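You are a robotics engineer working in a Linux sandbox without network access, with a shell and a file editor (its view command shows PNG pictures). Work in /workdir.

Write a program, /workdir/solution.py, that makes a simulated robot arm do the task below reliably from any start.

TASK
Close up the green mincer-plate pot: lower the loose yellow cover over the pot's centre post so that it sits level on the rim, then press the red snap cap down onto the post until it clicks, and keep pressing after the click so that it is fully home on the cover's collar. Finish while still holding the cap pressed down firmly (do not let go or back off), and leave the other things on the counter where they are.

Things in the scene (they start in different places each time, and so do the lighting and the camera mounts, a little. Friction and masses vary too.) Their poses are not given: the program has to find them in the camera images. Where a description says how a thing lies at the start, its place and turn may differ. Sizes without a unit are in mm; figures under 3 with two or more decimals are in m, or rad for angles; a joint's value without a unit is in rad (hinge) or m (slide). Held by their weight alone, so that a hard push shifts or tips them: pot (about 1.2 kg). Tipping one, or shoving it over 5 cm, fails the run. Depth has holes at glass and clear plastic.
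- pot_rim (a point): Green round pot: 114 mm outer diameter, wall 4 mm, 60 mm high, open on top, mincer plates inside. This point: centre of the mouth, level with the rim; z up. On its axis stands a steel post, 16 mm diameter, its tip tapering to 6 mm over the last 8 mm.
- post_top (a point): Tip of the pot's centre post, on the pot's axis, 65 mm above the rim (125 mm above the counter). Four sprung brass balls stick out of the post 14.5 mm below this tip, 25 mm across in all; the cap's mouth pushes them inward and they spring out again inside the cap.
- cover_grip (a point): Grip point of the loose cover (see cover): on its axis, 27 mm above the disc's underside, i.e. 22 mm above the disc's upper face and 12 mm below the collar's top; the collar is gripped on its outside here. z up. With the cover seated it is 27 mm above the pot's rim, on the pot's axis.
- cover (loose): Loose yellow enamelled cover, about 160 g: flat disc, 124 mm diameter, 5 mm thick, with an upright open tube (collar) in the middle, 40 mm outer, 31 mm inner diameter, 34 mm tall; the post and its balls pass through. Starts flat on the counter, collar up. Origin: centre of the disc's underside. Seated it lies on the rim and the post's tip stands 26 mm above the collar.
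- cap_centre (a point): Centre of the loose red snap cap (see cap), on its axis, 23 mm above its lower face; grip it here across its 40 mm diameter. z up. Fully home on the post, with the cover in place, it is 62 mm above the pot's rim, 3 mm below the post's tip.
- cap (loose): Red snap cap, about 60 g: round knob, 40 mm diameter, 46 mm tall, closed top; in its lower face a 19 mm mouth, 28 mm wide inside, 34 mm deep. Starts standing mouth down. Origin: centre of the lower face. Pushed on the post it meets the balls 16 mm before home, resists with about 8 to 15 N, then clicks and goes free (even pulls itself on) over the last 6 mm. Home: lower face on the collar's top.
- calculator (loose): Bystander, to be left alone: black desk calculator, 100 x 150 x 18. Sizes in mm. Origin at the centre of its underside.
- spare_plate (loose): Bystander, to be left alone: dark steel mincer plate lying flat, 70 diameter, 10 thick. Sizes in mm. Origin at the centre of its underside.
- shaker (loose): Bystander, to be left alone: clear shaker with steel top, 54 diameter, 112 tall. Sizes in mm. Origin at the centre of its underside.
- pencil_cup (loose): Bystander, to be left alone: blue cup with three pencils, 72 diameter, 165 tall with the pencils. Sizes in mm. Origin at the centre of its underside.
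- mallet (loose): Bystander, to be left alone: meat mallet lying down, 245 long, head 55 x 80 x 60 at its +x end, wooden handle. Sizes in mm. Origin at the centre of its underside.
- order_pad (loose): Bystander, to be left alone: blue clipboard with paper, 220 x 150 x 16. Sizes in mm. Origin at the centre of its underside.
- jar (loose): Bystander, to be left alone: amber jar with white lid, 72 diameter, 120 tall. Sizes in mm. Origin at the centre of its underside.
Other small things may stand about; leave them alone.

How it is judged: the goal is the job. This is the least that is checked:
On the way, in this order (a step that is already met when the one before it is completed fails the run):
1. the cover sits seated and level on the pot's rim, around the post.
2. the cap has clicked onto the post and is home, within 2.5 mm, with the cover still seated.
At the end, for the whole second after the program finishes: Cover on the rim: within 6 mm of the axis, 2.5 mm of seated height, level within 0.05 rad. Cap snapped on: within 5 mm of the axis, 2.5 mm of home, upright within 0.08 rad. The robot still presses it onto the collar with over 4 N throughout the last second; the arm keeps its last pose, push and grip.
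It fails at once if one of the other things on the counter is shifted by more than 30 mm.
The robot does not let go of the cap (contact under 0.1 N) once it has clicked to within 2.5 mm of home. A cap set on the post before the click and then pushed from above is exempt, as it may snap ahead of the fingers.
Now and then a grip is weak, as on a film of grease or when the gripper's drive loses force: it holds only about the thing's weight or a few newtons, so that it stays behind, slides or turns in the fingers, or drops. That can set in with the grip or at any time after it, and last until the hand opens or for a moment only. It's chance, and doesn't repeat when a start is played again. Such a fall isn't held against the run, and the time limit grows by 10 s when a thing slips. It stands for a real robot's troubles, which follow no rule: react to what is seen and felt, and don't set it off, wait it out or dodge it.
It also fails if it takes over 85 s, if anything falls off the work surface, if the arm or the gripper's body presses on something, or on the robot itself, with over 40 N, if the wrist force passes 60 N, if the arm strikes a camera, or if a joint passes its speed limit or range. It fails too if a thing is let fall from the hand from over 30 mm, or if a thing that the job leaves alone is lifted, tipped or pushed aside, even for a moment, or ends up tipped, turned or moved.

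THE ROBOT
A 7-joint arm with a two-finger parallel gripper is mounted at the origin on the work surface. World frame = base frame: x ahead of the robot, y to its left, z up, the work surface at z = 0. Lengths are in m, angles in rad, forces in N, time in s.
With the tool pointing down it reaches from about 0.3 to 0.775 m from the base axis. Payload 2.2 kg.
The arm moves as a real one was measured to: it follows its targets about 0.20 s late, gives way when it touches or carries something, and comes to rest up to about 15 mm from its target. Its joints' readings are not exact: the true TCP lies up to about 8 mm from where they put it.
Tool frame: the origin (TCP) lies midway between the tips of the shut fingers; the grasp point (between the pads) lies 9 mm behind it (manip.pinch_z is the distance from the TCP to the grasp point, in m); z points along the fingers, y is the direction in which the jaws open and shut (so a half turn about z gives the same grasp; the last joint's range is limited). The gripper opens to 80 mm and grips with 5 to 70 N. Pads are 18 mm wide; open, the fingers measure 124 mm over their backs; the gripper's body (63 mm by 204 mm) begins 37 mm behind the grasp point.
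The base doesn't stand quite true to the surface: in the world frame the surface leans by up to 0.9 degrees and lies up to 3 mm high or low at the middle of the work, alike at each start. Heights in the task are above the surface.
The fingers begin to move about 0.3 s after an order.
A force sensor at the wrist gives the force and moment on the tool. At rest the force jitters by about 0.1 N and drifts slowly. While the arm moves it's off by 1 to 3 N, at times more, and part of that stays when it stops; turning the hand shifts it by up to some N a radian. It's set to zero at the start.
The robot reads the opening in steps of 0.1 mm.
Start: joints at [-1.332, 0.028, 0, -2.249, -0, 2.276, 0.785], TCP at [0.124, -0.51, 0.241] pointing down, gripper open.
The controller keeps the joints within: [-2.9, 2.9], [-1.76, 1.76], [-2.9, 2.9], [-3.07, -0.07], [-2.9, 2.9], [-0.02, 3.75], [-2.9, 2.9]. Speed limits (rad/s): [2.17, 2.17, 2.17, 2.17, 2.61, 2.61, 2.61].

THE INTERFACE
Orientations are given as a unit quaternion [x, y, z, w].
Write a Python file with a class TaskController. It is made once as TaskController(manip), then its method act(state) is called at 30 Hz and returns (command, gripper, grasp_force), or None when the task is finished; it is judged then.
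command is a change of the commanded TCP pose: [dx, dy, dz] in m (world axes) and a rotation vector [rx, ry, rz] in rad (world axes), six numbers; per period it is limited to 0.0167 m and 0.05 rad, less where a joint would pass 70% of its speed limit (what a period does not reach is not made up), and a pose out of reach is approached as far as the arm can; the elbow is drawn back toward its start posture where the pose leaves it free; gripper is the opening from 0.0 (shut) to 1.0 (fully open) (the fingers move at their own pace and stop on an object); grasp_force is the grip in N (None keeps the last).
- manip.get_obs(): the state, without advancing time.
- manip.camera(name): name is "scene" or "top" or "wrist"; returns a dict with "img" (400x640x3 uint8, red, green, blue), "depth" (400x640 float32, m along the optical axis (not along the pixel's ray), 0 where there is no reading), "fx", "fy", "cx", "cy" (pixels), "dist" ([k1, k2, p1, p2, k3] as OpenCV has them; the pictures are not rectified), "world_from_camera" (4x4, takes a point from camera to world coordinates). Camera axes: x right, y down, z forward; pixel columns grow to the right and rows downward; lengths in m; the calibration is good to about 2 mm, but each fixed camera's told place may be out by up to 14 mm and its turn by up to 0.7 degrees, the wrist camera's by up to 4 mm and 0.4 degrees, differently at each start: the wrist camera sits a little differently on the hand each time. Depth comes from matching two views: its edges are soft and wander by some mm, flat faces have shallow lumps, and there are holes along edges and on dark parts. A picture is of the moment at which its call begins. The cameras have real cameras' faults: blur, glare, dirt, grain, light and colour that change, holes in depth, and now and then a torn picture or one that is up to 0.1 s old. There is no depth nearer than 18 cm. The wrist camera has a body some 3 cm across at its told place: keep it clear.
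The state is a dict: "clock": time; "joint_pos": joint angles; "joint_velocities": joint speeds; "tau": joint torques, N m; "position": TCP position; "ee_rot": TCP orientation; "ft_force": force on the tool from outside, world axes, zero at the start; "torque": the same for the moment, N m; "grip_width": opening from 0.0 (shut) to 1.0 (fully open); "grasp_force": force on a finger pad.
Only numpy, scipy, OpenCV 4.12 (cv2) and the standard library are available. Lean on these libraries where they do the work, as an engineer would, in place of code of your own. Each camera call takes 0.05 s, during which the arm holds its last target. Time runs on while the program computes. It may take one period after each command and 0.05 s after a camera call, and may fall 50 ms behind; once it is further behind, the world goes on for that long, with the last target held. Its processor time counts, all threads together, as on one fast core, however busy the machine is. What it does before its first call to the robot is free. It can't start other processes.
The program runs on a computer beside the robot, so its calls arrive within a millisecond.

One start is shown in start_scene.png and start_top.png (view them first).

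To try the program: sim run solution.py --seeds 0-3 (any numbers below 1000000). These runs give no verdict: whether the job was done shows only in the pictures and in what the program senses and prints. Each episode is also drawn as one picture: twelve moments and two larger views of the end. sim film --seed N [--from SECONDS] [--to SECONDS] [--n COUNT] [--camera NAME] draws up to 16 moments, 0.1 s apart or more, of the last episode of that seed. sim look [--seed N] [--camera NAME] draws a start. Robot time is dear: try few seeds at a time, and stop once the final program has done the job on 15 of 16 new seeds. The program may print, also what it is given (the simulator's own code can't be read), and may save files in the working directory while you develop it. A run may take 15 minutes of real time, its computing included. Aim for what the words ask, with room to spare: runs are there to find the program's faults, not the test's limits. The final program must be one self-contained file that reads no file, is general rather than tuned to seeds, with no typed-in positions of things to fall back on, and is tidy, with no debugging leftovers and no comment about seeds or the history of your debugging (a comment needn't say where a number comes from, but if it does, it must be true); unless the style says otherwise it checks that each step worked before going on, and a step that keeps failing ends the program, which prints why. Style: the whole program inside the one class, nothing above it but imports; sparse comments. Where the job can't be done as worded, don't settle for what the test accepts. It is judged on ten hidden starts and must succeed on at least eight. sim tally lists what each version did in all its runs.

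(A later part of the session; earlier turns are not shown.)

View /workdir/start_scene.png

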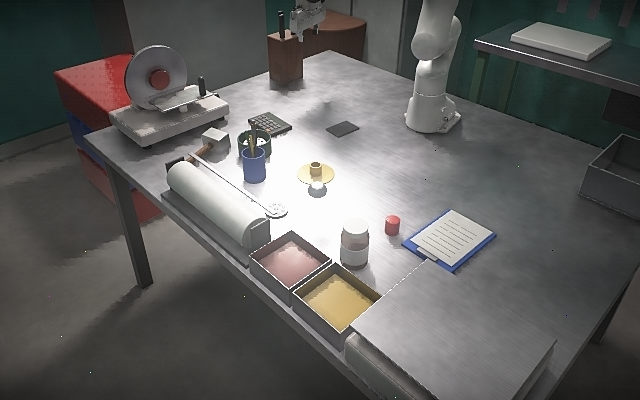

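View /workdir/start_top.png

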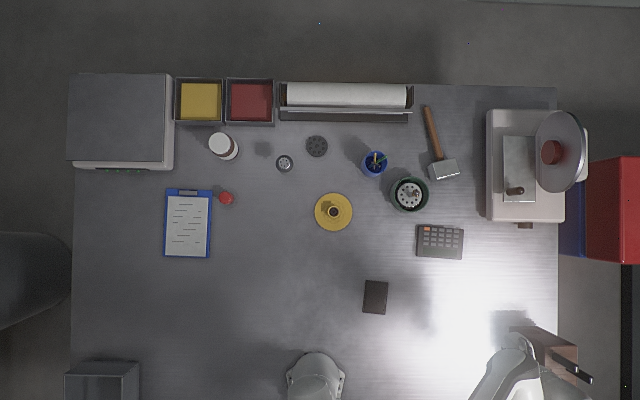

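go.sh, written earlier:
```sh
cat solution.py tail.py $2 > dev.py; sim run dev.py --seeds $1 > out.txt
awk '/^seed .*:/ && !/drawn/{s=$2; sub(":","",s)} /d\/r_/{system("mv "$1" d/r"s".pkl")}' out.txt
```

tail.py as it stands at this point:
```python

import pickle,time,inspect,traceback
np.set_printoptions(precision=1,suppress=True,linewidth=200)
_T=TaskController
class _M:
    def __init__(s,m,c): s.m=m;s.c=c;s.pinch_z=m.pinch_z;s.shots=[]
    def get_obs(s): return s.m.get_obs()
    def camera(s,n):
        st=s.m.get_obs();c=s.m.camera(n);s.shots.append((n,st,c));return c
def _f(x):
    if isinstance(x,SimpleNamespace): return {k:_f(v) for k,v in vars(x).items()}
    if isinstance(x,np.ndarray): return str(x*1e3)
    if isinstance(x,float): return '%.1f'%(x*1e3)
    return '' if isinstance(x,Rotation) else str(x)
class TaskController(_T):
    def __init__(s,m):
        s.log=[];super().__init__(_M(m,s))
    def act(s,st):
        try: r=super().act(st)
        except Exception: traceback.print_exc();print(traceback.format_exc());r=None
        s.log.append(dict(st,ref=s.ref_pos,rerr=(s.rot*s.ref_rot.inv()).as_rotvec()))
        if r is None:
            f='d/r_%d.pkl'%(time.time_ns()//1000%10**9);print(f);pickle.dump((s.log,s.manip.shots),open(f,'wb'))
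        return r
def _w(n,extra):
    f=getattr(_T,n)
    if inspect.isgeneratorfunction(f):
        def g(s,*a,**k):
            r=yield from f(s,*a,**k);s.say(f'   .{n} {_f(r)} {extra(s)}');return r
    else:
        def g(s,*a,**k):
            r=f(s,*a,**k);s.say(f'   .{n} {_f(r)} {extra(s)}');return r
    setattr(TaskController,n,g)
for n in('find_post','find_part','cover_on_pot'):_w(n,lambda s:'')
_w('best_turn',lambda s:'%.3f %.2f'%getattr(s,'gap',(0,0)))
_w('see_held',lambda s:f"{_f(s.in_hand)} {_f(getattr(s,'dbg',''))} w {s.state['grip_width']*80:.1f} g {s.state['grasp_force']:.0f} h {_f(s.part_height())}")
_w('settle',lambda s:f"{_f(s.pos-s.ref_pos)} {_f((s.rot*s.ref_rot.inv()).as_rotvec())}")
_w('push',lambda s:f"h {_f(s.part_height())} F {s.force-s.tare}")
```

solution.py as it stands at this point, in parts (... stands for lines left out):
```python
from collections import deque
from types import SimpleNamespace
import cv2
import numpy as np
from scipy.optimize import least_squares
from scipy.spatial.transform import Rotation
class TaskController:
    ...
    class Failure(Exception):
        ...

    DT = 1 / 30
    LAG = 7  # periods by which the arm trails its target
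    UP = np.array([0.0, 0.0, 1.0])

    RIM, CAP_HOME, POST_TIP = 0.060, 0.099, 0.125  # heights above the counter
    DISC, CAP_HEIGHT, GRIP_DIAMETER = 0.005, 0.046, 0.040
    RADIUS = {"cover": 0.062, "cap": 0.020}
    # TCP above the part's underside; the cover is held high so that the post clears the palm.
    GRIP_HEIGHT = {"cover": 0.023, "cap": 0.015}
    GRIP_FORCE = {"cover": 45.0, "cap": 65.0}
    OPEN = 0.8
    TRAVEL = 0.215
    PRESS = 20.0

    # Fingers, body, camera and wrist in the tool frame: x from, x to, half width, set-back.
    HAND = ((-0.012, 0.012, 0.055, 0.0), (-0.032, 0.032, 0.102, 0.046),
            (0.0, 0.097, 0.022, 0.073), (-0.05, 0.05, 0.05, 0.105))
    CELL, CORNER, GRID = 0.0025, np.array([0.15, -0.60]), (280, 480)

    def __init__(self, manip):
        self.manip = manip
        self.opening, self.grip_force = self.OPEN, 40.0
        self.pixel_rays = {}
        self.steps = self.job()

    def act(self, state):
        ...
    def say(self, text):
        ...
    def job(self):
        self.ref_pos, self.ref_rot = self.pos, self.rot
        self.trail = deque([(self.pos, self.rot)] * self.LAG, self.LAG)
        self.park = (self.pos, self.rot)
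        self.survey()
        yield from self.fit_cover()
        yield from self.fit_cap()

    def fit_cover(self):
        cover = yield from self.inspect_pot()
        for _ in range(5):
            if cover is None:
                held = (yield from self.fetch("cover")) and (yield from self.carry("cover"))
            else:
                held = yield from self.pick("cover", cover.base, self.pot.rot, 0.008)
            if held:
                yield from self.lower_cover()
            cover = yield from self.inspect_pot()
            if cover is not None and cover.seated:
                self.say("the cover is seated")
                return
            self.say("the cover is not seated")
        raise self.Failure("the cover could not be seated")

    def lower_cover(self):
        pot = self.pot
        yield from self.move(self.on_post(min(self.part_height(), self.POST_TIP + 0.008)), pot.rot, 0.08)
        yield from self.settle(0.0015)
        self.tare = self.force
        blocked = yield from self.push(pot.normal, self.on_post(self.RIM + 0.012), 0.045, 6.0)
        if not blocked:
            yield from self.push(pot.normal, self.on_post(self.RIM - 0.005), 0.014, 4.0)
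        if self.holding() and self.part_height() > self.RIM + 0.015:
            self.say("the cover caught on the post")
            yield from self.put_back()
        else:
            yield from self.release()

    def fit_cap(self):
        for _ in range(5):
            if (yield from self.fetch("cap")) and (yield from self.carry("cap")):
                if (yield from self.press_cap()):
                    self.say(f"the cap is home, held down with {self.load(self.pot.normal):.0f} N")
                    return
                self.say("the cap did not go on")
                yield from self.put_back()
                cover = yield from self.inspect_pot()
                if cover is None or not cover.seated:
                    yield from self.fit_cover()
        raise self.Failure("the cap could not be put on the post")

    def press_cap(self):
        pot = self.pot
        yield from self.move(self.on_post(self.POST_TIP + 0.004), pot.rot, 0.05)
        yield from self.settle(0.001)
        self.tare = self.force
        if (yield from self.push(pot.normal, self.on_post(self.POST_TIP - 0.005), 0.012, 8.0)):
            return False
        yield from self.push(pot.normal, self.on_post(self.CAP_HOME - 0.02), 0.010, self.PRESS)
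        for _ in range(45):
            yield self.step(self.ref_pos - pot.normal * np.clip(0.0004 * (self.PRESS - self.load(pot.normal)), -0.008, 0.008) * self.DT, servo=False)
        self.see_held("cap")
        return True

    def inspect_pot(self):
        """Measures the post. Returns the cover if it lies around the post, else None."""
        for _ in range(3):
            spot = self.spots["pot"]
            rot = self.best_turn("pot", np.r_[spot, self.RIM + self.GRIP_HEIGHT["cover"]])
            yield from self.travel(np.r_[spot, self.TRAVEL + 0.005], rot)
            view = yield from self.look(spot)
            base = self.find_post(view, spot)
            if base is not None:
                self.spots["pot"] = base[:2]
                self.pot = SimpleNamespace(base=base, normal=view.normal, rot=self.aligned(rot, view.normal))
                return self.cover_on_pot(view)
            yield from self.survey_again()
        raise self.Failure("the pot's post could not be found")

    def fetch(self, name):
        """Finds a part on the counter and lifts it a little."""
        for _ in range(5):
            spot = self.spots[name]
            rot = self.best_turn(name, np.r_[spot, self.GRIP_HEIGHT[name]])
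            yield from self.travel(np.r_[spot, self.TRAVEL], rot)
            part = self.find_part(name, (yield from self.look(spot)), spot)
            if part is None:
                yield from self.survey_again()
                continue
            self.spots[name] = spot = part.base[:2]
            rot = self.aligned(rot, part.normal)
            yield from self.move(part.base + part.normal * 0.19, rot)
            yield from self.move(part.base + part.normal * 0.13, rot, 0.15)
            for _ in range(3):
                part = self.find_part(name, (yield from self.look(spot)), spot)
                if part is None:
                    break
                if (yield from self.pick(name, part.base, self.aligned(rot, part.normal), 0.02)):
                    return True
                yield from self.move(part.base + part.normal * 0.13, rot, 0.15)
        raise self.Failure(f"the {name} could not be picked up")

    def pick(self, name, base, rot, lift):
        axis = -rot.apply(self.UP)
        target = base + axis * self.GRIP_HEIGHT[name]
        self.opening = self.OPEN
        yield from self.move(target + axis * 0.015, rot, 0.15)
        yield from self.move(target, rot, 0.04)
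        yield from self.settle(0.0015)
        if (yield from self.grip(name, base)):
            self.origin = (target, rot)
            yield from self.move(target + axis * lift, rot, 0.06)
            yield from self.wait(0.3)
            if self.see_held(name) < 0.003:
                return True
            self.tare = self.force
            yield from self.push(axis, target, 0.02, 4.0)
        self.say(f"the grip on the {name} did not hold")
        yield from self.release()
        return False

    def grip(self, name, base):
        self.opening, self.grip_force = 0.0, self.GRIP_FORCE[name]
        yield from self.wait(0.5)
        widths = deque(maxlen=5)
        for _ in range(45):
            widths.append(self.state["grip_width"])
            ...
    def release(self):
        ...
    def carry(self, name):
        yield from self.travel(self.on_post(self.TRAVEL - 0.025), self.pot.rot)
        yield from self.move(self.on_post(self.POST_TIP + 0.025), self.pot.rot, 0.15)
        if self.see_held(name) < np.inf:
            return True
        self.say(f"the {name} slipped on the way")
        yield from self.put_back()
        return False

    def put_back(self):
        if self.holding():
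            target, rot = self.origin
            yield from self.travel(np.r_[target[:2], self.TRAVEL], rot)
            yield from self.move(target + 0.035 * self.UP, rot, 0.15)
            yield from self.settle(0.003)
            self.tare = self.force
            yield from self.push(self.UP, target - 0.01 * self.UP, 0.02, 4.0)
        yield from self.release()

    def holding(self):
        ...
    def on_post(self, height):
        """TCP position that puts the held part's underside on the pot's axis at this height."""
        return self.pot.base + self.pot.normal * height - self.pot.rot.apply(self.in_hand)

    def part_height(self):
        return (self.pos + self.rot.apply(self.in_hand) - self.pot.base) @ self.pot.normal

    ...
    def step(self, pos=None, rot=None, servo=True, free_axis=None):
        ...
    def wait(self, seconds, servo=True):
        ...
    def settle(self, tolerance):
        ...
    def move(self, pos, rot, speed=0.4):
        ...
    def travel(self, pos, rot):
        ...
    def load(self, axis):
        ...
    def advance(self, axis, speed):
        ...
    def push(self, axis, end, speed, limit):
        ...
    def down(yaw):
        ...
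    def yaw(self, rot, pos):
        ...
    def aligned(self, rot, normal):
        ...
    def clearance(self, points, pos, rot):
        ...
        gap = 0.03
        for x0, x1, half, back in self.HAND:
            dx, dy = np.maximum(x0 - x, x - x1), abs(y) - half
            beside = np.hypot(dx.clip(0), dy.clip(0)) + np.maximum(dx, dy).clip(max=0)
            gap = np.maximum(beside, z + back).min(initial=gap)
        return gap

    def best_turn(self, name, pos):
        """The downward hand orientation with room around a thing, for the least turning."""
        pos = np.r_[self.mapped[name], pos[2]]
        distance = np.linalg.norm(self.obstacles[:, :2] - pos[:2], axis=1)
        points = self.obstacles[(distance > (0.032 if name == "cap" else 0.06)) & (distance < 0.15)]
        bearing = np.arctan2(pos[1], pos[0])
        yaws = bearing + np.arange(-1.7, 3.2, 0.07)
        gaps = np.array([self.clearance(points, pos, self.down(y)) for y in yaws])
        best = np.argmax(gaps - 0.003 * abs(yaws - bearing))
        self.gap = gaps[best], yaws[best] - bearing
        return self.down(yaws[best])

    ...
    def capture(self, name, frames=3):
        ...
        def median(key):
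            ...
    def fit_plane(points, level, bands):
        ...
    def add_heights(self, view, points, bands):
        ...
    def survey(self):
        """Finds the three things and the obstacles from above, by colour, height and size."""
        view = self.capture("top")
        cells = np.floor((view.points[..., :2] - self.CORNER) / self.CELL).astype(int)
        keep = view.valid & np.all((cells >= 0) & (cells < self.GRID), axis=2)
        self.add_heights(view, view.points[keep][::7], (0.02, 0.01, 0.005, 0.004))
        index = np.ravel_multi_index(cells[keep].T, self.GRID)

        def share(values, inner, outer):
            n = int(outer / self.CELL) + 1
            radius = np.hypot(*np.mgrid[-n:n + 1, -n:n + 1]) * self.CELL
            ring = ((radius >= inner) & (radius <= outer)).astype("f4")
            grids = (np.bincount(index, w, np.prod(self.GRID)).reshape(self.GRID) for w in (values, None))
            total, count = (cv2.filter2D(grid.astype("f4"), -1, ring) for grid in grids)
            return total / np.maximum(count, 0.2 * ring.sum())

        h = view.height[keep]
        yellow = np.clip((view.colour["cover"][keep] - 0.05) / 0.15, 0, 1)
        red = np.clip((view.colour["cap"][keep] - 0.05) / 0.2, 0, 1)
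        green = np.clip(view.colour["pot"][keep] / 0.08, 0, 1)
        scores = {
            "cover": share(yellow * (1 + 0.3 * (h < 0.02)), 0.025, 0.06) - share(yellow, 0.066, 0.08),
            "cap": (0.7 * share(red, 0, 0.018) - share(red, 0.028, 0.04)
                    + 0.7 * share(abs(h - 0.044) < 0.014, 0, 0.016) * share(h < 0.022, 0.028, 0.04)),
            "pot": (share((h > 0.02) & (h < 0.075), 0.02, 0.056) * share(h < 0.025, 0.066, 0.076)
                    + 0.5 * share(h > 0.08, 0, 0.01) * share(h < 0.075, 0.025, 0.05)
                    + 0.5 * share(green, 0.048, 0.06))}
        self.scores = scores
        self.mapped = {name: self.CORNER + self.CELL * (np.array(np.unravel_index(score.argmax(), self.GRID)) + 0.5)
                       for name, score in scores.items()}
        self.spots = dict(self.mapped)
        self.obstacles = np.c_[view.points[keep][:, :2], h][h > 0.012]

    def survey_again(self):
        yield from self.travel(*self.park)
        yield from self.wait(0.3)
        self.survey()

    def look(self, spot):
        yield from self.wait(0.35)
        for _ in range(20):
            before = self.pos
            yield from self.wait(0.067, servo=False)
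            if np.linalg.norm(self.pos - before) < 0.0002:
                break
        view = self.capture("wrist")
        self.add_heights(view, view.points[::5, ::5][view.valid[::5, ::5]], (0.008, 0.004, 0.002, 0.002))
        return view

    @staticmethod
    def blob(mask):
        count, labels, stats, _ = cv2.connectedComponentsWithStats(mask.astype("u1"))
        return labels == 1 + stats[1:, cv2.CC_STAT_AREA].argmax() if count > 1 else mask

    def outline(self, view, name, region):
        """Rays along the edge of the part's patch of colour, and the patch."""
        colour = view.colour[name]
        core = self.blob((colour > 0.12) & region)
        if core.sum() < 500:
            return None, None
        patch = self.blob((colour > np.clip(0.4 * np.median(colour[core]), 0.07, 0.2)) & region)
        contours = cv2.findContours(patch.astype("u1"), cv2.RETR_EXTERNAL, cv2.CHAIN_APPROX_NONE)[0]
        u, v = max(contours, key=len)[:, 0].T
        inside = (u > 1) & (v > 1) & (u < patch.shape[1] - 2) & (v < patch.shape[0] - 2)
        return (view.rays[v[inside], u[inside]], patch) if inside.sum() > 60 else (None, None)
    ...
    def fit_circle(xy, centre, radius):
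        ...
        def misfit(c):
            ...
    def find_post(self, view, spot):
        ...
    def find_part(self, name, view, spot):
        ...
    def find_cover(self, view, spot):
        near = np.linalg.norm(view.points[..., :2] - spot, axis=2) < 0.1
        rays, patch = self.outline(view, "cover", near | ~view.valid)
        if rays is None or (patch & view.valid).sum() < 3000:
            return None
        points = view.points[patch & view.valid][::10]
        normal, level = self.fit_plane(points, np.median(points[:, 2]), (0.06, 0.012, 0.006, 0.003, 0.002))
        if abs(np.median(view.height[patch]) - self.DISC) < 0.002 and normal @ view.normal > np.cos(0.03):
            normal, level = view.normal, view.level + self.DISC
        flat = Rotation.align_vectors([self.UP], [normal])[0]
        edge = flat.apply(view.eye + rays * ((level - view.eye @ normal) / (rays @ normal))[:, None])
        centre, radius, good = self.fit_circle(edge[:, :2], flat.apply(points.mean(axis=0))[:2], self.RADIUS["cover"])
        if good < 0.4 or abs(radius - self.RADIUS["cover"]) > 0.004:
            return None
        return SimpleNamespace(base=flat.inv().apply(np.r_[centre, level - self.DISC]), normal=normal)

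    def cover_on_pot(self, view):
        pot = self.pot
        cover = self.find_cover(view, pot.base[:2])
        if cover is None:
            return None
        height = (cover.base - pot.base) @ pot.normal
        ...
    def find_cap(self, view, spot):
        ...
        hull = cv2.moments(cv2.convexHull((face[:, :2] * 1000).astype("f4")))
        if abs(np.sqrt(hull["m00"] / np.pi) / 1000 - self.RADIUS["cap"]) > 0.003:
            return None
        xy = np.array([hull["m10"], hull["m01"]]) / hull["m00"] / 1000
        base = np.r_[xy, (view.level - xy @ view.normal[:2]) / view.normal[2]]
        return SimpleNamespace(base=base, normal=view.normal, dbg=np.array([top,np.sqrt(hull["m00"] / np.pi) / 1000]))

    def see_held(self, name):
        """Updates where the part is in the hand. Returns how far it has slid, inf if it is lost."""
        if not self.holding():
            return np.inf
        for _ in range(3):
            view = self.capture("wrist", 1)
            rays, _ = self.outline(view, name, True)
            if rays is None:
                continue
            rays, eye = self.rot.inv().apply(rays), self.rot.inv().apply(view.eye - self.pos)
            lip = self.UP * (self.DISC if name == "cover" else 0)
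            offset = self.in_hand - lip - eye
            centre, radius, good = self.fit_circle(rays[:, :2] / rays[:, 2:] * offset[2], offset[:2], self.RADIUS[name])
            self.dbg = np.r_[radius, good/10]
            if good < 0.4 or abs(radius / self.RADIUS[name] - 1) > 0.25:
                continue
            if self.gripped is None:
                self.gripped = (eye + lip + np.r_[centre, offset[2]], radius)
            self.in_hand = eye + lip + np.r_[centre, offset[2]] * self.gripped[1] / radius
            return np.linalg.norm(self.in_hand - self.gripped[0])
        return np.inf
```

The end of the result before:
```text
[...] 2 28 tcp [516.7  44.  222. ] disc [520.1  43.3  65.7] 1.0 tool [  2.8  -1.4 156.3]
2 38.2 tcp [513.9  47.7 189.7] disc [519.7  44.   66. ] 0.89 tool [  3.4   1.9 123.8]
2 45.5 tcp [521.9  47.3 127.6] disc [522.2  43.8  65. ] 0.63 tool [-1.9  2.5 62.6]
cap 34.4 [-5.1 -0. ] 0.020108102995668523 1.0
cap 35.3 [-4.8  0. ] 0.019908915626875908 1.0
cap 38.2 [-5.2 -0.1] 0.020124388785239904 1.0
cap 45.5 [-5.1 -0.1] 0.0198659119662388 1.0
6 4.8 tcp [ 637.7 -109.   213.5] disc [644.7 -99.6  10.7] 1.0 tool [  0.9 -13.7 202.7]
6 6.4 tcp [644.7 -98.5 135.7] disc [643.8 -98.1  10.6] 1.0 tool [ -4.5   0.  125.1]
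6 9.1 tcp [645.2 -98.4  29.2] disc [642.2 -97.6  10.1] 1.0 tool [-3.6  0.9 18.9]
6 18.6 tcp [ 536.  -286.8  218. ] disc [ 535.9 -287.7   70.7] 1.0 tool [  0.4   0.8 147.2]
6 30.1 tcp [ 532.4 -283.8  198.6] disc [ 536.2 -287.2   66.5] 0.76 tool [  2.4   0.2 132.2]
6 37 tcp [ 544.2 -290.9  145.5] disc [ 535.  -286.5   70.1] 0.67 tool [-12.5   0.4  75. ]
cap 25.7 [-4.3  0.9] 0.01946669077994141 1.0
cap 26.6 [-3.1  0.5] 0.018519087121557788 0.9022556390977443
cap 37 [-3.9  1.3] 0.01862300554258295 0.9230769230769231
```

```bash
cd /workdir; cat > ed.py <<'E'
import re
def rd(): return open('solution.py').read()
def rep(a,b):
    s=rd();assert s.count(a)==1,(s.count(a),a);open('solution.py','w').write(s.replace(a,b))
def meth(name,new):
    s=rd();m=re.search(r'    def %s\(.*?(?=\n\n    (def |@|# ----)|\Z)'%name,s,re.S);assert m,name
    open('solution.py','w').write((s[:m.start()]+new.strip('\n')+s[m.end():]).rstrip()+'\n')
E
cat > p1.py <<'E'
from ed import *
rep('''    RADIUS = {"cover": 0.062, "cap": 0.020}
''','''    # The edge that the wrist camera sees of a part: its radius and its height above the underside.
    RADIUS = {"cover": 0.0617, "cap": 0.0194}
    LIP = {"cover": DISC, "cap": 0.003}
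''')
rep("        self.pixel_rays = {}\n","        self.pixel_rays = {}\n        self.depth_scale = {\"top\": 1.0, \"wrist\": 1.0}\n        self.up = self.UP\n")
rep("        self.survey()\n        yield from self.fit_cover()\n        yield from self.fit_cap()\n",'''        self.survey()
        yield from self.calibrate()
        yield from self.fit_cover()
        yield from self.fit_cap()

    def calibrate(self):
        """Looks at the cover from two heights for the depth scale and the counter's true normal.

        The joints misreport the hand's tilt, so the direction in which to move the hand (self.up)
        differs from the normal that the wrist camera sees and to which the hand is turned.
        """
        spot = self.spots["cover"]
        rot = self.best_turn("cover", self.GRIP_HEIGHT["cover"])
        for _ in range(3):
            on_axis, radii = [], []
            for height in (0.29, 0.15):
                yield from self.move(np.r_[spot, height], rot)
                cover = self.find_cover((yield from self.look()), spot)
                if cover is None:
                    break
                spot = cover.base[:2]
                on_axis.append(cover.base + cover.normal * ((self.pos - cover.base) @ cover.normal))
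                radii.append(cover.radius)
            else:
                self.up = (on_axis[0] - on_axis[1]) / np.linalg.norm(on_axis[0] - on_axis[1])
                self.depth_scale["wrist"] = float(self.RADIUS["cover"] / np.mean(radii))
                self.spots["cover"] = spot
                return
        raise self.Failure("the cover could not be found")
''')
meth('fit_cover','''
    def fit_cover(self):
        cover = yield from self.inspect_pot()
        for _ in range(5):
            if cover is None:
                yield from self.fetch("cover")
                held = yield from self.carry("cover")
            else:
                held = yield from self.pick("cover", cover.base, self.pot.rot, 0.012)
            if held:
                yield from self.lower_cover()
            cover = yield from self.inspect_pot()
            if cover is not None and cover.seated:
                self.say("the cover is seated")
                return
            self.say("the cover is not seated")
        raise self.Failure("the cover could not be seated")
''')
meth('lower_cover','''
    def lower_cover(self):
        yield from self.move(self.on_post(min(self.part_height(), self.POST_TIP + 0.008)), self.pot.rot, 0.08)
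        yield from self.settle(0.0015)
        self.tare = self.force
        blocked = yield from self.push(self.on_post(self.RIM + 0.012), 0.045, 6.0)
        if not blocked:
            yield from self.push(self.on_post(self.RIM - 0.004), 0.014, 4.0)
        yield from self.relax()
        if self.holding() and self.part_height() > self.RIM + 0.015:
            self.say("the cover caught on the post")
            yield from self.put_back()
        else:
            yield from self.release()
''')
meth('fit_cap','''
    def fit_cap(self):
        for _ in range(4):
            yield from self.fetch("cap")
            if (yield from self.carry("cap")):
                if (yield from self.thread_cap()):
                    yield from self.snap_cap()
                    yield from self.hold_cap()
                    return
                self.say("the cap did not go onto the post")
                yield from self.put_back()
                yield from self.inspect_pot()
        raise self.Failure("the cap could not be put on the post")
''')
meth('press_cap','''
    def thread_cap(self):
        yield from self.move(self.on_post(self.POST_TIP + 0.004), self.pot.rot, 0.05)
        yield from self.settle(0.001)
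        self.tare = self.force
        if (yield from self.push(self.on_post(self.POST_TIP - 0.007), 0.014, 9.0)):
            yield from self.relax()
            return False
        return self.holding()

    def snap_cap(self):
        """Presses until the cap has jumped past the balls; grips anew if it slides in the fingers."""
        for _ in range(4):
            for tick in range(240):
                slid = self.see_held("cap") if tick % 9 == 0 else slid
                if self.part_height() < self.CAP_HOME + 0.006:
                    return
                if slid > 0.004 or self.load() > self.PRESS_LIMIT:
                    break
                yield self.advance(0.014 if self.load() < 6 else 0.025)
            yield from self.relax()
            self.see_held("cap")
            if self.part_height() < self.CAP_HOME + 0.006:
                return
            self.say("the cap did not click, gripping it anew")
            height = self.part_height()
            yield from self.release()
            self.in_hand[2] = self.GRIP_HEIGHT["cap"]
            yield from self.move(self.on_post(height), self.pot.rot, 0.05)
            yield from self.settle(0.0015)
            yield from self.grip("cap", self.pot.base + self.up * height)
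        raise self.Failure("the cap does not click")

    def hold_cap(self):
        """Leaves the arm pressing the cap onto the collar."""
        steady = 0
        for _ in range(150):
            lack = self.PRESS - self.load()
            steady = steady + 1 if abs(lack) < 3 else 0
            if steady == 12:
                break
            yield self.advance(np.clip(0.003 * lack, -0.015, 0.025))
        self.see_held("cap")
        if self.load() < self.PRESS / 2 or abs(self.part_height() - self.CAP_HOME) > 0.004:
            raise self.Failure("the cap is not pressed home")
        self.say(f"the cap is home, held down with {self.load():.0f} N")
''')
rep("    PRESS = 20.0\n","    PRESS, PRESS_LIMIT = 18.0, 33.0\n")
meth('inspect_pot','''
    def inspect_pot(self):
        """Measures the post. Returns the cover if it lies around the post, else None."""
        for _ in range(3):
            spot = self.spots["pot"]
            rot = self.best_turn("pot", self.RIM + self.GRIP_HEIGHT["cover"])
            yield from self.travel(np.r_[spot, self.TRAVEL + 0.005] + rot.apply([0.012, 0, 0]), rot)
            view = yield from self.look()
            base = self.find_post(view, spot)
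            if base is not None:
                self.spots["pot"] = base[:2]
                self.pot = SimpleNamespace(base=self.trued(view, base), rot=self.aligned(rot, view.normal))
                return self.cover_on_pot(view, base)
            yield from self.survey_again()
        raise self.Failure("the pot's post could not be found")
''')
meth('fetch','''
    def fetch(self, name):
        """Finds a part on the counter and lifts it a little."""
        for _ in range(4):
            rot = self.best_turn(name, self.GRIP_HEIGHT[name])
            yield from self.travel(np.r_[self.spots[name], self.TRAVEL], rot)
            part = yield from self.locate(name)
            if part is None:
                yield from self.survey_again()
                continue
            yield from self.move(part.base + self.up * 0.19, self.aligned(rot, part.normal))
            for _ in range(3):
                yield from self.move(part.base + self.up * 0.125, self.ref_rot, 0.15)
                part = yield from self.locate(name)
                if part is None:
                    break
                if (yield from self.pick(name, part.base, self.aligned(rot, part.normal), 0.022)):
                    return
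        raise self.Failure(f"the {name} could not be picked up")
''')
meth('pick','''
    def pick(self, name, base, rot, lift):
        target = base - rot.apply(self.UP) * self.GRIP_HEIGHT[name]
        yield from self.move(target + self.up * 0.015, rot, 0.15)
        yield from self.move(target, rot, 0.04)
        yield from self.settle(0.0015)
        if (yield from self.grip(name, base)):
            self.origin = (target, rot)
            yield from self.move(target + self.up * lift, rot, 0.06)
            yield from self.wait(0.25)
            if self.see_held(name) < 0.0025 and self.state["grasp_force"] > self.grip_force / 2:
                return True
            if self.holding():
                self.tare = self.force
                yield from self.push(target, 0.025, 3.0)
                yield from self.relax()
        self.say(f"the grip on the {name} did not hold")
        yield from self.release()
        return False
''')
rep('''        yield from self.travel(self.on_post(self.TRAVEL - 0.025), self.pot.rot)
        yield from self.move(self.on_post(self.POST_TIP + 0.025), self.pot.rot, 0.15)
''','''        yield from self.travel(self.on_post(self.TRAVEL - 0.02), self.pot.rot)
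        yield from self.move(self.on_post(self.POST_TIP + 0.025), self.pot.rot, 0.15)
''')
rep("            yield from self.push(self.UP, target - 0.01 * self.UP, 0.02, 4.0)\n","            yield from self.push(target - 0.005 * self.UP, 0.025, 3.0)\n            yield from self.relax()\n")
rep("self.pot.base + self.pot.normal * height","self.pot.base + self.up * height")
rep("- self.pot.base) @ self.pot.normal","- self.pot.base) @ self.up")
meth('load','''
    def load(self):
        return (self.force - self.tare) @ self.up
''')
meth('advance','''
    def advance(self, speed):
        """One step downward, giving way to sideways force."""
        side = self.force - self.tare - self.up * self.load()
        size = np.linalg.norm(side)
        give = side / max(size, 1e-6) * np.clip(0.0012 * (size - 1.2 - 0.06 * abs(self.load())), 0, 0.004)
        return self.step(self.ref_pos + (give - self.up * speed) * self.DT, free_axis=self.up)
''')
meth('push','''
    def push(self, end, speed, limit):
        """Goes down as far as `end`. Returns whether a force over `limit` stopped it."""
        over = 0
        while (self.pos - end) @ self.up > 0 and (self.ref_pos - end) @ self.up > -0.03:
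            over = over + 1 if self.load() > limit else 0
            if over == 2:
                return True
            yield self.advance(speed)
        return False

    def relax(self):
        """Takes back the lead that the target has gained while pushing."""
        while (self.pos - self.ref_pos) @ self.up > 0.001:
            yield self.step(self.ref_pos + self.up * 0.002, free_axis=self.up)
        self.trail.extend([self.trail[-1]] * self.LAG)
''')
rep("def best_turn(self, name, pos):","def best_turn(self, name, height):")
rep("np.r_[self.mapped[name], pos[2]]","np.r_[self.mapped[name], height]")
rep("np.arange(-1.7, 3.2, 0.07)","np.arange(-1.7, 3.2, 0.05)")
meth('capture','''
    def capture(self, name):
        """A picture with a world ray and point per pixel; the median of three drops torn frames."""
        shots = [self.manip.camera(name) for _ in range(3)]
        cam = shots[-1]
        matrix = np.array([[cam["fx"], 0, cam["cx"]], [0, cam["fy"], cam["cy"]], [0, 0, 1]])
        lens = (matrix, np.asarray(cam["dist"], float))
        if name not in self.pixel_rays:
            rows, cols = cam["depth"].shape
            pixels = np.dstack(np.meshgrid(np.arange(cols), np.arange(rows))).astype("f4")
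            flat = cv2.undistortPoints(pixels.reshape(-1, 1, 2), *lens)
            self.pixel_rays[name] = np.dstack([flat.reshape(rows, cols, 2), np.ones((rows, cols), "f4")])

        def median(key):
            a, b, c = (shot[key] for shot in shots)
            return np.maximum(np.minimum(a, b), np.minimum(np.maximum(a, b), c))

        pose = np.asarray(cam["world_from_camera"], "f4")
        rays, depth = cv2.transform(self.pixel_rays[name], pose[:3, :3]), median("depth") * self.depth_scale[name]
        r, g, b = cv2.split(cv2.GaussianBlur(median("img"), (3, 3), 0).astype("f4"))
        level = np.maximum(np.maximum(r, g), b) + 10
        colour = {"cover": (np.minimum(r, 1.2 * g) - b) / level * (g - b > 0.35 * (r - b)),
                  "cap": (r - np.maximum(g, b)) / level * (g - b < 0.3 * (r - b)),
                  "pot": (g - np.maximum(r, b)) / level}
        return SimpleNamespace(lens=lens, pose=pose, eye=pose[:3, 3], rays=rays, depth=depth, valid=depth > 0,
                               colour=colour, points=rays * depth[..., None] + pose[:3, 3])
''')
rep('''        self.obstacles = np.c_[view.points[keep][:, :2], h][h > 0.012]
''','''
        # Soft depth edges are snapped to their near or far side, or they would swell the obstacles.
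        box = np.ones((3, 3), "u1")
        near, far = cv2.erode(np.where(view.valid, view.depth, 9), box), cv2.dilate(view.depth, box)
        depth = np.where(view.depth - near < far - view.depth, near, far)
        points = view.eye + view.rays[keep] * depth[keep, None]
        points[:, 2] = points @ view.normal - view.level
        self.obstacles = points[points[:, 2] > 0.014]
''')
rep("def look(self, spot):","def look(self):")
rep("        return view\n",'''        return view

    def trued(self, view, point):
        """A point seen from the wrist, corrected for the hand's misreported tilt."""
        return self.pos + Rotation.align_vectors([self.up], [view.normal])[0].apply(point - self.pos)
''')
meth('find_part','''
    def locate(self, name):
        view = yield from self.look()
        part = (self.find_cover if name == "cover" else self.find_cap)(view, self.spots[name])
        if part is not None:
            part.base = self.trued(view, part.base)
            self.spots[name] = part.base[:2]
        return part
''')
rep("level - self.DISC]), normal=normal)","level - self.DISC]), normal=normal, radius=radius)")
meth('cover_on_pot','''
    def cover_on_pot(self, view, pot_base):
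        cover = self.find_cover(view, pot_base[:2])
        if cover is None:
            return None
        height = (cover.base - pot_base) @ view.normal
        offset = np.linalg.norm(cover.base - pot_base - height * view.normal)
        level = cover.normal @ view.normal > np.cos(0.035)
        cover.seated = level and offset < 0.004 and abs(height - self.RIM) < 0.0025
        cover.dbg = np.r_[cover.base - pot_base - height * view.normal, height, np.arccos(cover.normal @ view.normal)]
        cover.base = self.trued(view, cover.base)
        return cover if offset < 0.015 else None
''')
meth('see_held','''
    def see_held(self, name):
        """Updates where the part is in the hand. Returns how far it has slid, inf if it is lost.

        Candidate places are scored by the colour contrast across the part's near edge.
        """
        if not self.holding():
            return np.inf
        view = self.capture("wrist")
        colour = cv2.GaussianBlur(cv2.undistort(view.colour[name], *view.lens), (0, 0), 2)
        if self.gripped is None:
            self.mount = (self.rot.inv().apply(view.eye - self.pos), self.rot.as_matrix().T @ view.pose[:3, :3])
            shifts = np.mgrid[-6:6.1:0.3, -7.5:7.6:0.3, 0:1]
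        else:
            shifts = np.mgrid[-8:8.1:0.4, 0:1, -18:24.1:0.5]
        shifts = shifts.reshape(3, -1).T / 1000
        angles = np.linspace(-1.2, 1.2, 25)
        arc = np.c_[np.cos(angles), np.sin(angles), 0 * angles]
        eye, axes = self.mount
        centres = self.in_hand + shifts - self.UP * self.LIP[name] - eye

        def sample(radius):
            pixels = ((centres[:, None] + arc * radius) @ (axes @ view.lens[0].T)).astype("f4")
            return cv2.remap(colour, pixels[..., :2] / pixels[..., 2:], None, cv2.INTER_LINEAR,
                             borderMode=cv2.BORDER_REPLICATE)

        contrast = (sample(self.RADIUS[name] - 0.0006) - sample(self.RADIUS[name] + 0.0006)).mean(axis=1)
        best = np.argmax(contrast * (1 - abs(shifts) @ [25, 10, 6]))
        self.dbg = np.r_[contrast[best]]
        if contrast[best] < 0.03:
            return np.inf
        self.in_hand = self.in_hand + shifts[best]
        if self.gripped is None:
            self.gripped = self.in_hand
        return np.linalg.norm(self.in_hand - self.gripped)
''')
E
python3 p1.py
sed -i "s/'find_part'/'locate'/; \$a _w('calibrate',lambda s:f'{_f(s.up)} {s.depth_scale}')" tail.py
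sed -i "s/        if r is None:/        if st['clock']>83: r=None\n        if r is None:/" tail.py
sh go.sh 0,2,6; cat out.txt
```

```text
seed 0: stopped at 56.92 s: the program stopped with an error, or used up its computing time (56.92 s, 0.18 s of it while the program computed)
  peaks (forces smoothed over 0.04 s; joint_speed as a share of its limit): {'wrist_N': 34.34, 'joint_speed': 0.35}
  printed:
    Traceback (most recent call last):
      File "/workdir/dev.py", line 657, in act
        f='d/r_%d.pkl'%(time.time_ns()//1000%10**9);print(f);pickle.dump((s.log,s.manip.shots),open(f,'wb'))
                                                             ~~~~~~~~~~~^^^^^^^^^^^^^^^^^^^^^^^^^^^^^^^^^^^^
    OSError: [Errno 27] File too large
      0.0 s     .best_turn  0.030 -0.15
      6.5 s     .calibrate None [-10.4   2.  999.9] {'top': 1.0, 'wrist': 1.0111412471543366}
      6.5 s     .best_turn  0.030 0.00
     10.0 s     .find_post [ 464.9 -308.8    3.5] 
     10.0 s     .cover_on_pot None 
     10.0 s     .best_turn  0.030 -0.15
     12.9 s     .locate {'base': '[650.1 156.2   2.5]', 'normal': '[-25.9   3.5 999.7]', 'radius': '61.7'} 
     14.6 s     .locate {'base': '[650.  156.7   2.9]', 'normal': '[-25.5   1.6 999.7]', 'radius': '61.6'} 
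     16.4 s     .settle None [0.1 0.3 0.7] [-0.2  0.3 -4.9]
     17.2 s     .see_held 0.0 [-1.1  1.1 22.2] [349.2] w 39.0 g 45 h -1.8
     18.2 s     .see_held 0.5 [-1.1  1.1 22.7] [352.5] w 39.0 g 45 h 14.5
     22.0 s     .see_held 0.5 [-1.1  1.1 22.7] [385.2] w 39.0 g 45 h 173.7
     22.9 s     .settle None [ 0.4 -0.2  1.4] [1.9 0.2 1. ]
     24.5 s     .push False h 71.6 F [ 0.  -1.4 -0.2]
     25.3 s     .push True h 59.9 F [-0.7 -0.2  4.5]
     26.0 s     .best_turn  0.030 0.00
     28.0 s     .find_post [ 464.7 -308.8    3.5] 
     28.0 s     .cover_on_pot {'base': '[ 461.3 -305.4   64.2]', 'normal': '[-21.3  17.7 999.6]', 'radius': '61.6', 'seated': 'True', 'dbg': '[-0.6  0.1 -0.  60.5  1.1]'} 
     28.0 s  the cover is seated
     28.0 s     .best_turn  0.030 0.00
     30.1 s     .locate {'base': '[454.2 -31.6   1.5]', 'normal': '[-23.3   7.2 999.7]', 'dbg': '[46.5 19. ]'} 
     31.9 s     .locate {'base': '[454.4 -30.9   1.6]', 'normal': '[-23.7   5.5 999.7]', 'dbg': '[46.4 19.5]'} 
     33.9 s     .settle None [ 0.5 -0.   0.3] [-1.2  0.8  0.9]
     34.6 s     .see_held 0.0 [-0.4  1.1 14.2] [206.9] w 39.0 g 65 h -1.5
     35.6 s     .see_held 0.6 [ 0.   1.1 13.7] [279.1] w 39.0 g 65 h 16.6
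     38.6 s     .see_held 0.6 [ 0.   1.1 13.7] [351.8] w 39.0 g 65 h 170.9
     39.7 s     .settle None [ 0.5 -0.3  0. ] [ 1.6  2.  -0.5]
     40.7 s     .push False h 117.9 F [-0.7  0.3  1.1]
     40.7 s     .see_held 0.6 [ 0.   1.1 13.7] [326.1] w 39.0 g 65 h 117.9
     41.1 s     .see_held 1.7 [ 0.4  1.1 12.7] [332.8] w 39.0 g 65 h 117.5
     41.6 s     .see_held 1.7 [ 0.4  1.1 12.7] [328.8] w 39.0 g 65 h 117.1
     42.0 s     .see_held 2.8 [ 0.8  1.1 11.7] [332.1] w 39.0 g 65 h 116.8
     42.5 s     .see_held 2.8 [ 0.8  1.1 11.7] [329.2] w 39.0 g 65 h 116.4
     42.9 s     .see_held 2.8 [ 0.8  1.1 11.7] [327.] w 39.0 g 65 h 116.1
     43.4 s     .see_held 2.8 [ 0.8  1.1 11.7] [326.8] w 39.0 g 65 h 115.8
     43.8 s     .see_held 2.2 [ 0.4  1.1 12.2] [328.7] w 39.0 g 65 h 115.0
     44.3 s     .see_held 2.2 [ 0.4  1.1 12.2] [330.8] w 39.0 g 65 h 114.5
     45.4 s     .see_held 3.0 [ 1.2  1.1 11.7] [335.7] w 39.0 g 65 h 116.8
     45.4 s  the cap did not click, gripping it anew
     47.9 s     .settle None [-1.   0.6  1.8] [-0.9 -1.1  0.1]
     48.6 s     .see_held 0.0 [-5.2 -1.1 14.6] [49.] w 38.7 g 65 h 116.7
     48.6 s     .see_held 10.3 [-13.2  -1.1  21.1] [165.3] w 38.7 g 65 h 110.1
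     48.6 s     .see_held 14.8 [-15.6  -1.1  25.1] [187.8] w 38.7 g 65 h 106.0
     48.6 s  the cap did not click, gripping it anew
     50.5 s     .settle None [-0.6  0.5 -0.5] [ 0.2  0.9 -3.8]
     51.7 s     .see_held inf [-21.9  -1.3  16.6] [187.8] w 0.4 g 1 h 106.0
     51.7 s     .see_held inf [-21.9  -1.3  16.6] [187.8] w 0.4 g 1 h 106.0
     51.7 s     .see_held inf [-21.9  -1.3  16.6] [187.8] w 0.4 g 1 h 106.0
     51.7 s  the cap did not click, gripping it anew
     53.1 s     .settle None [-0.6  0.7  0. ] [-4.8 -6.7 -2.3]
     54.3 s     .see_held inf [-21.   -1.1  14.9] [187.8] w 0.4 g 0 h 106.0
     54.3 s     .see_held inf [-21.   -1.1  14.9] [187.8] w 0.4 g 0 h 106.0
     54.3 s     .see_held inf [-21.   -1.1  14.9] [187.8] w 0.4 g 0 h 106.0
     54.3 s  the cap did not click, gripping it anew
     55.7 s     .settle None [-0.1  0.2 -0.1] [-0.5 -0.3 -1.7]
     56.9 s     .see_held inf [-21.  -1.  15.] [187.8] w 0.4 g 0 h 106.0
    Giving up: the cap does not click
    d/r_864959259.pkl
seed 2: stopped at 53.42 s: the program stopped with an error, or used up its computing time (53.42 s, 0.18 s of it while the program computed)
  peaks (forces smoothed over 0.04 s; joint_speed as a share of its limit): {'wrist_N': 33.57, 'joint_speed': 0.57}
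  printed:
    Traceback (most recent call last):
      File "/workdir/dev.py", line 657, in act
        f='d/r_%d.pkl'%(time.time_ns()//1000%10**9);print(f);pickle.dump((s.log,s.manip.shots),open(f,'wb'))
                                                             ~~~~~~~~~~~^^^^^^^^^^^^^^^^^^^^^^^^^^^^^^^^^^^^
    OSError: [Errno 27] File too large
      0.0 s     .best_turn  0.030 -0.15
      6.7 s     .calibrate None [  -9.2    1.3 1000. ] {'top': 1.0, 'wrist': 0.9972671327645534}
      6.7 s     .best_turn  0.030 0.00
      8.9 s     .find_post [520.3  45.1   0.9] 
      8.9 s     .cover_on_pot None 
      8.9 s     .best_turn  0.030 -0.15
     10.6 s     .locate {'base': '[581.5 238.7   0.9]', 'normal': '[-28.4   8.4 999.6]', 'radius': '61.7'} 
     12.3 s     .locate {'base': '[581.5 239.    0.9]', 'normal': '[-27.7   6.6 999.6]', 'radius': '61.6'} 
     14.2 s     .settle None [ 0.4 -0.2  0.7] [-2.8 -1.   1.9]
     14.9 s     .see_held 0.0 [-1.4 -0.1 22.1] [329.7] w 39.1 g 45 h -0.6
     15.9 s     .see_held 1.5 [-1.4 -0.1 23.6] [352.7] w 39.1 g 45 h 14.1
     18.6 s     .see_held 2.0 [-1.4 -0.1 24.1] [350.9] w 39.1 g 45 h 171.6
     19.8 s     .settle None [-1.1 -0.1 -0.3] [ 0.8 -1.7 -0.1]
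     21.4 s     .push False h 70.7 F [ 0.2 -0.1  0.1]
     22.3 s     .push True h 57.9 F [-0.8  0.   4.4]
     22.9 s     .best_turn  0.030 0.00
     25.0 s     .find_post [520.2  44.7   1. ] 
     25.0 s     .cover_on_pot {'base': '[517.2  47.4  61.5]', 'normal': '[-25.5  13.8 999.6]', 'radius': '61.6', 'seated': 'True', 'dbg': '[ 1.3 -0.1  0.  60.2  0.8]'} 
     25.0 s  the cover is seated
     25.0 s     .best_turn  0.030 1.75
     27.6 s     .locate {'base': '[ 577.5 -251.9    3.8]', 'normal': '[-23.4  22.2 999.5]', 'dbg': '[46.3 19. ]'} 
     29.3 s     .locate {'base': '[ 577.8 -251.6    4. ]', 'normal': '[-23.7  21.4 999.5]', 'dbg': '[46.3 19.3]'} 
     31.2 s     .settle None [ 0.4 -0.4  0.4] [0.5 0.1 4.9]
     32.0 s     .see_held 0.0 [ 0.7 -0.1 14.1] [319.1] w 38.8 g 65 h 1.8
     33.0 s     .see_held 0.0 [ 0.7 -0.1 14.1] [350.] w 38.8 g 65 h 20.1
     36.8 s     .see_held 0.5 [ 0.7 -0.1 13.6] [341.5] w 38.8 g 65 h 173.7
     38.1 s     .settle None [ 0.3  0.  -0.9] [-0.4 -1.5 -0.2]
     39.1 s     .push False h 117.8 F [0.4 0.6 0.2]
     39.1 s     .see_held 0.5 [ 0.7 -0.1 13.6] [345.8] w 38.8 g 65 h 117.8
     39.6 s     .see_held 0.4 [ 0.3 -0.1 14.1] [347.4] w 38.8 g 65 h 115.6
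     40.0 s     .see_held 0.4 [ 0.3 -0.1 14.1] [345.5] w 38.8 g 65 h 115.2
     40.5 s     .see_held 0.9 [-0.1 -0.1 14.6] [346.6] w 38.8 g 65 h 114.1
     40.9 s     .see_held 0.9 [-0.1 -0.1 14.6] [346.] w 38.8 g 65 h 113.1
     41.4 s     .see_held 0.9 [-0.1 -0.1 14.6] [344.7] w 38.8 g 65 h 112.6
     41.8 s     .see_held 1.6 [-0.5 -0.1 15.1] [347.2] w 38.8 g 65 h 111.7
     42.3 s     .see_held 1.6 [-0.5 -0.1 15.1] [347.1] w 38.8 g 65 h 111.3
     43.6 s     .see_held 2.3 [-0.5 -0.1 16.1] [347.] w 38.8 g 65 h 111.8
     43.6 s  the cap did not click, gripping it anew
     45.8 s     .settle None [-1.1  0.   0.7] [ 0.6 -1.5  0.2]
     46.5 s     .see_held inf [-1.7  0.  14.2] [21.2] w 37.8 g 64 h 111.8
     46.5 s     .see_held inf [-1.7  0.  14.2] [20.8] w 37.8 g 64 h 111.8
     46.5 s     .see_held inf [-1.7  0.  14.2] [21.3] w 37.8 g 64 h 111.8
     46.5 s  the cap did not click, gripping it anew
     48.0 s     .settle None [ 0.3 -0.  -0.5] [ 0.2 -1.7  0.7]
     48.8 s     .see_held inf [-2.1 -0.  14.5] [21.1] w 37.7 g 64 h 111.8
     48.8 s     .see_held inf [-2.1 -0.  14.5] [21.2] w 37.7 g 64 h 111.8
     48.8 s     .see_held inf [-2.1 -0.  14.5] [21.2] w 37.7 g 64 h 111.8
     48.8 s  the cap did not click, gripping it anew
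     50.2 s     .settle None [ 0.3  0.  -0.2] [ 0.3 -2.6  0.2]
     51.0 s     .see_held inf [-2.5  0.  14.8] [22.] w 37.6 g 64 h 111.8
     51.0 s     .see_held inf [-2.5  0.  14.8] [21.9] w 37.6 g 64 h 111.8
     51.0 s     .see_held inf [-2.5  0.  14.8] [21.8] w 37.6 g 64 h 111.8
     51.0 s  the cap did not click, gripping it anew
     52.5 s     .settle None [0.2 0.  0. ] [ 0.3 -3.2 -0. ]
     53.3 s     .see_held inf [-2.8  0.1 15. ] [21.5] w 37.4 g 66 h 111.8
    Giving up: the cap does not click
    d/r_871401378.pkl
seed 6: stopped at 61.78 s: the program stopped with an error, or used up its computing time (61.78 s, 0.18 s of it while the program computed)
  peaks (forces smoothed over 0.04 s; joint_speed as a share of its limit): {'wrist_N': 34.52, 'joint_speed': 0.3}
  printed:
    Traceback (most recent call last):
      File "/workdir/dev.py", line 657, in act
        f='d/r_%d.pkl'%(time.time_ns()//1000%10**9);print(f);pickle.dump((s.log,s.manip.shots),open(f,'wb'))
                                                             ~~~~~~~~~~~^^^^^^^^^^^^^^^^^^^^^^^^^^^^^^^^^^^^
    OSError: [Errno 27] File too large
      0.0 s     .best_turn  0.030 -0.40
      6.0 s     .calibrate None [-12.4   5.6 999.9] {'top': 1.0, 'wrist': 1.0060631995112068}
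      6.0 s     .best_turn  0.030 0.00
      8.2 s     .find_post [ 535.7 -286.8    5.5] 
      8.2 s     .cover_on_pot None 
      8.2 s     .best_turn  0.030 -0.40
     10.0 s     .locate {'base': '[642.3 -98.    5.4]', 'normal': '[-25.1  13.2 999.6]', 'radius': '61.7'} 
     11.7 s     .locate {'base': '[642.3 -97.5   5.8]', 'normal': '[-25.   11.7 999.6]', 'radius': '61.6'} 
     13.6 s     .settle None [ 0.2 -0.3  0.7] [-2.4  0.5  1. ]
     14.3 s     .see_held 0.0 [-1.4  0.9 22.2] [360.3] w 38.4 g 45 h -0.2
     15.3 s     .see_held 1.0 [-1.4  0.9 23.2] [356.4] w 38.5 g 24 h 15.8
     18.1 s     .see_held 1.1 [-1.8  0.9 23.2] [374.] w 38.5 g 24 h 171.6
     19.3 s     .settle None [-1.2  0.8 -0. ] [ 0.8 -2.5 -0.1]
     20.9 s     .push False h 71.9 F [-0.4 -0.8  0.6]
     22.1 s     .push False h 55.7 F [-0.4  0.   3.3]
     22.8 s     .best_turn  0.030 0.00
     24.8 s     .find_post [ 536.  -286.7    5.5] 
     24.8 s     .cover_on_pot {'base': '[ 534.  -284.2   66.2]', 'normal': '[-19.3  18.5 999.6]', 'radius': '61.6', 'seated': 'True', 'dbg': '[ 0.2 -0.5  0.  60.5  0.3]'} 
     24.8 s  the cover is seated
     24.8 s     .best_turn  0.005 0.00
     27.5 s     .locate {'base': '[665.1 141.7   4.1]', 'normal': '[-25.4   8.5 999.6]', 'dbg': '[46.5 19.1]'} 
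     29.2 s     .locate {'base': '[665.  142.    4.6]', 'normal': '[-24.5   5.3 999.7]', 'dbg': '[46.4 19.5]'} 
     31.1 s     .settle None [0.4 0.2 0.4] [ 0.4  0.7 -0. ]
     31.9 s     .see_held 0.0 [-1.6  1.  14.1] [200.3] w 38.4 g 65 h -0.3
     32.9 s     .see_held 0.0 [-1.6  1.  14.1] [208.8] w 38.4 g 65 h 18.4
     36.6 s     .see_held 0.0 [-1.6  1.  14.1] [244.2] w 38.4 g 65 h 173.1
     37.6 s     .settle None [-0.1  0.2  0.7] [ 3.9 -1.2  6.1]
     38.6 s     .push False h 117.9 F [-0.3 -0.4  0.4]
     38.6 s     .see_held 0.0 [-1.6  1.  14.1] [294.8] w 38.4 g 65 h 117.9
     39.0 s     .see_held 0.0 [-1.6  1.  14.1] [304.] w 38.4 g 65 h 116.1
     39.5 s     .see_held 0.0 [-1.6  1.  14.1] [296.6] w 38.4 g 65 h 115.8
     39.9 s     .see_held 1.1 [-1.2  1.  13.1] [299.8] w 38.4 g 65 h 116.5
     40.4 s     .see_held 1.1 [-1.2  1.  13.1] [297.7] w 38.4 g 65 h 115.0
     40.8 s     .see_held 1.1 [-1.2  1.  13.1] [295.8] w 38.4 g 65 h 114.7
     41.3 s     .see_held 1.1 [-1.2  1.  13.1] [295.] w 38.4 g 65 h 114.4
     41.7 s     .see_held 1.1 [-1.2  1.  13.1] [295.2] w 38.4 g 65 h 114.0
     42.2 s     .see_held 1.1 [-1.2  1.  13.1] [295.2] w 38.4 g 65 h 113.7
     43.4 s     .see_held 0.6 [-1.2  1.  13.6] [300.] w 38.4 g 65 h 114.8
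     43.4 s  the cap did not click, gripping it anew
     45.9 s     .settle None [-1.   0.5  0.8] [-0.2 -0.1 -0. ]
     46.6 s     .see_held 0.0 [-7.7  1.  14.7] [211.3] w 38.0 g 65 h 114.7
     46.6 s     .see_held 2.6 [-6.9  1.  12.2] [296.1] w 38.0 g 65 h 117.2
     47.2 s     .see_held 2.6 [-6.9  1.  12.2] [297.8] w 38.0 g 65 h 117.0
     47.7 s     .see_held 2.6 [-6.9  1.  12.2] [297.] w 38.0 g 65 h 116.7
     48.1 s     .see_held 2.6 [-6.9  1.  12.2] [299.7] w 38.0 g 65 h 116.3
     48.6 s     .see_held 4.3 [-6.1  1.  10.7] [311.8] w 38.0 g 65 h 117.1
     49.1 s     .see_held 4.3 [-6.1  1.  10.7] [312.9] w 38.0 g 65 h 117.2
     49.1 s  the cap did not click, gripping it anew
     50.4 s     .settle None [-0.3  0.4 -1.4] [-3.8 -7.9 -0. ]
     51.1 s     .see_held 0.0 [-11.    0.9  15.6] [296.9] w 37.4 g 65 h 117.2
     51.1 s     .see_held 0.0 [-11.    0.9  15.6] [294.8] w 37.4 g 65 h 117.2
     51.7 s     .see_held 0.0 [-11.    0.9  15.6] [294.4] w 37.4 g 65 h 116.9
     52.2 s     .see_held 0.0 [-11.    0.9  15.6] [298.6] w 37.4 g 65 h 116.7
     52.6 s     .see_held 0.0 [-11.    0.9  15.6] [299.] w 37.4 g 65 h 116.4
     53.1 s     .see_held 0.0 [-11.    0.9  15.6] [300.6] w 37.4 g 65 h 115.8
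     53.5 s     .see_held 1.7 [-10.2   0.9  14.1] [311.5] w 37.4 g 65 h 116.8
     54.0 s     .see_held 1.7 [-10.2   0.9  14.1] [318.4] w 37.4 g 65 h 116.4
     54.4 s     .see_held 2.2 [-10.2   0.9  13.6] [316.1] w 37.4 g 65 h 116.6
     54.9 s     .see_held 2.2 [-10.2   0.9  13.6] [314.] w 37.4 g 65 h 116.2
     55.3 s     .see_held 2.6 [-10.2   0.9  13.1] [318.3] w 37.4 g 65 h 116.4
     56.6 s     .see_held 3.0 [-9.4  0.9 13.1] [302.6] w 37.4 g 65 h 118.2
     56.6 s  the cap did not click, gripping it anew
     59.1 s     .settle None [-1.   0.5  1.2] [-0.5 -0.6 -0.5]
     59.9 s     .see_held inf [-9.9  0.8 14.7] [302.6] w 34.2 g 56 h 118.2
     59.9 s     .see_held inf [-9.9  0.8 14.7] [302.6] w 34.2 g 56 h 118.2
     59.9 s     .see_held inf [-9.9  0.8 14.7] [302.6] w 34.2 g 56 h 118.2
     59.9 s  the cap did not click, gripping it anew
     61.0 s     .settle None [ 0.2 -0.  -0.2] [-0.7 -0.5 -0.5]
     61.8 s     .see_held inf [-10.1   0.6  14.8] [302.6] w 34.1 g 52 h 118.2
    Giving up: the cap does not click
    d/r_906777408.pkl
seed 0 drawn, picture: /workdir/pics/film_16_0.png
seed 2 drawn, picture: /workdir/pics/film_16_2.png
seed 6 drawn, picture: /workdir/pics/film_16_6.png
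3 run
sh: -c: line 1: syntax error near unexpected token `('
sh: -c: line 1: `mv f='d/r_%d.pkl'%(time.time_ns()//1000%10**9);print(f);pickle.dump((s.log,s.manip.shots),open(f,'wb')) d/r0.pkl'
sh: -c: line 1: syntax error near unexpected token `('
sh: -c: line 1: `mv f='d/r_%d.pkl'%(time.time_ns()//1000%10**9);print(f);pickle.dump((s.log,s.manip.shots),open(f,'wb')) d/r2.pkl'
sh: -c: line 1: syntax error near unexpected token `('
sh: -c: line 1: `mv f='d/r_%d.pkl'%(time.time_ns()//1000%10**9);print(f);pickle.dump((s.log,s.manip.shots),open(f,'wb')) d/r6.pkl'
```

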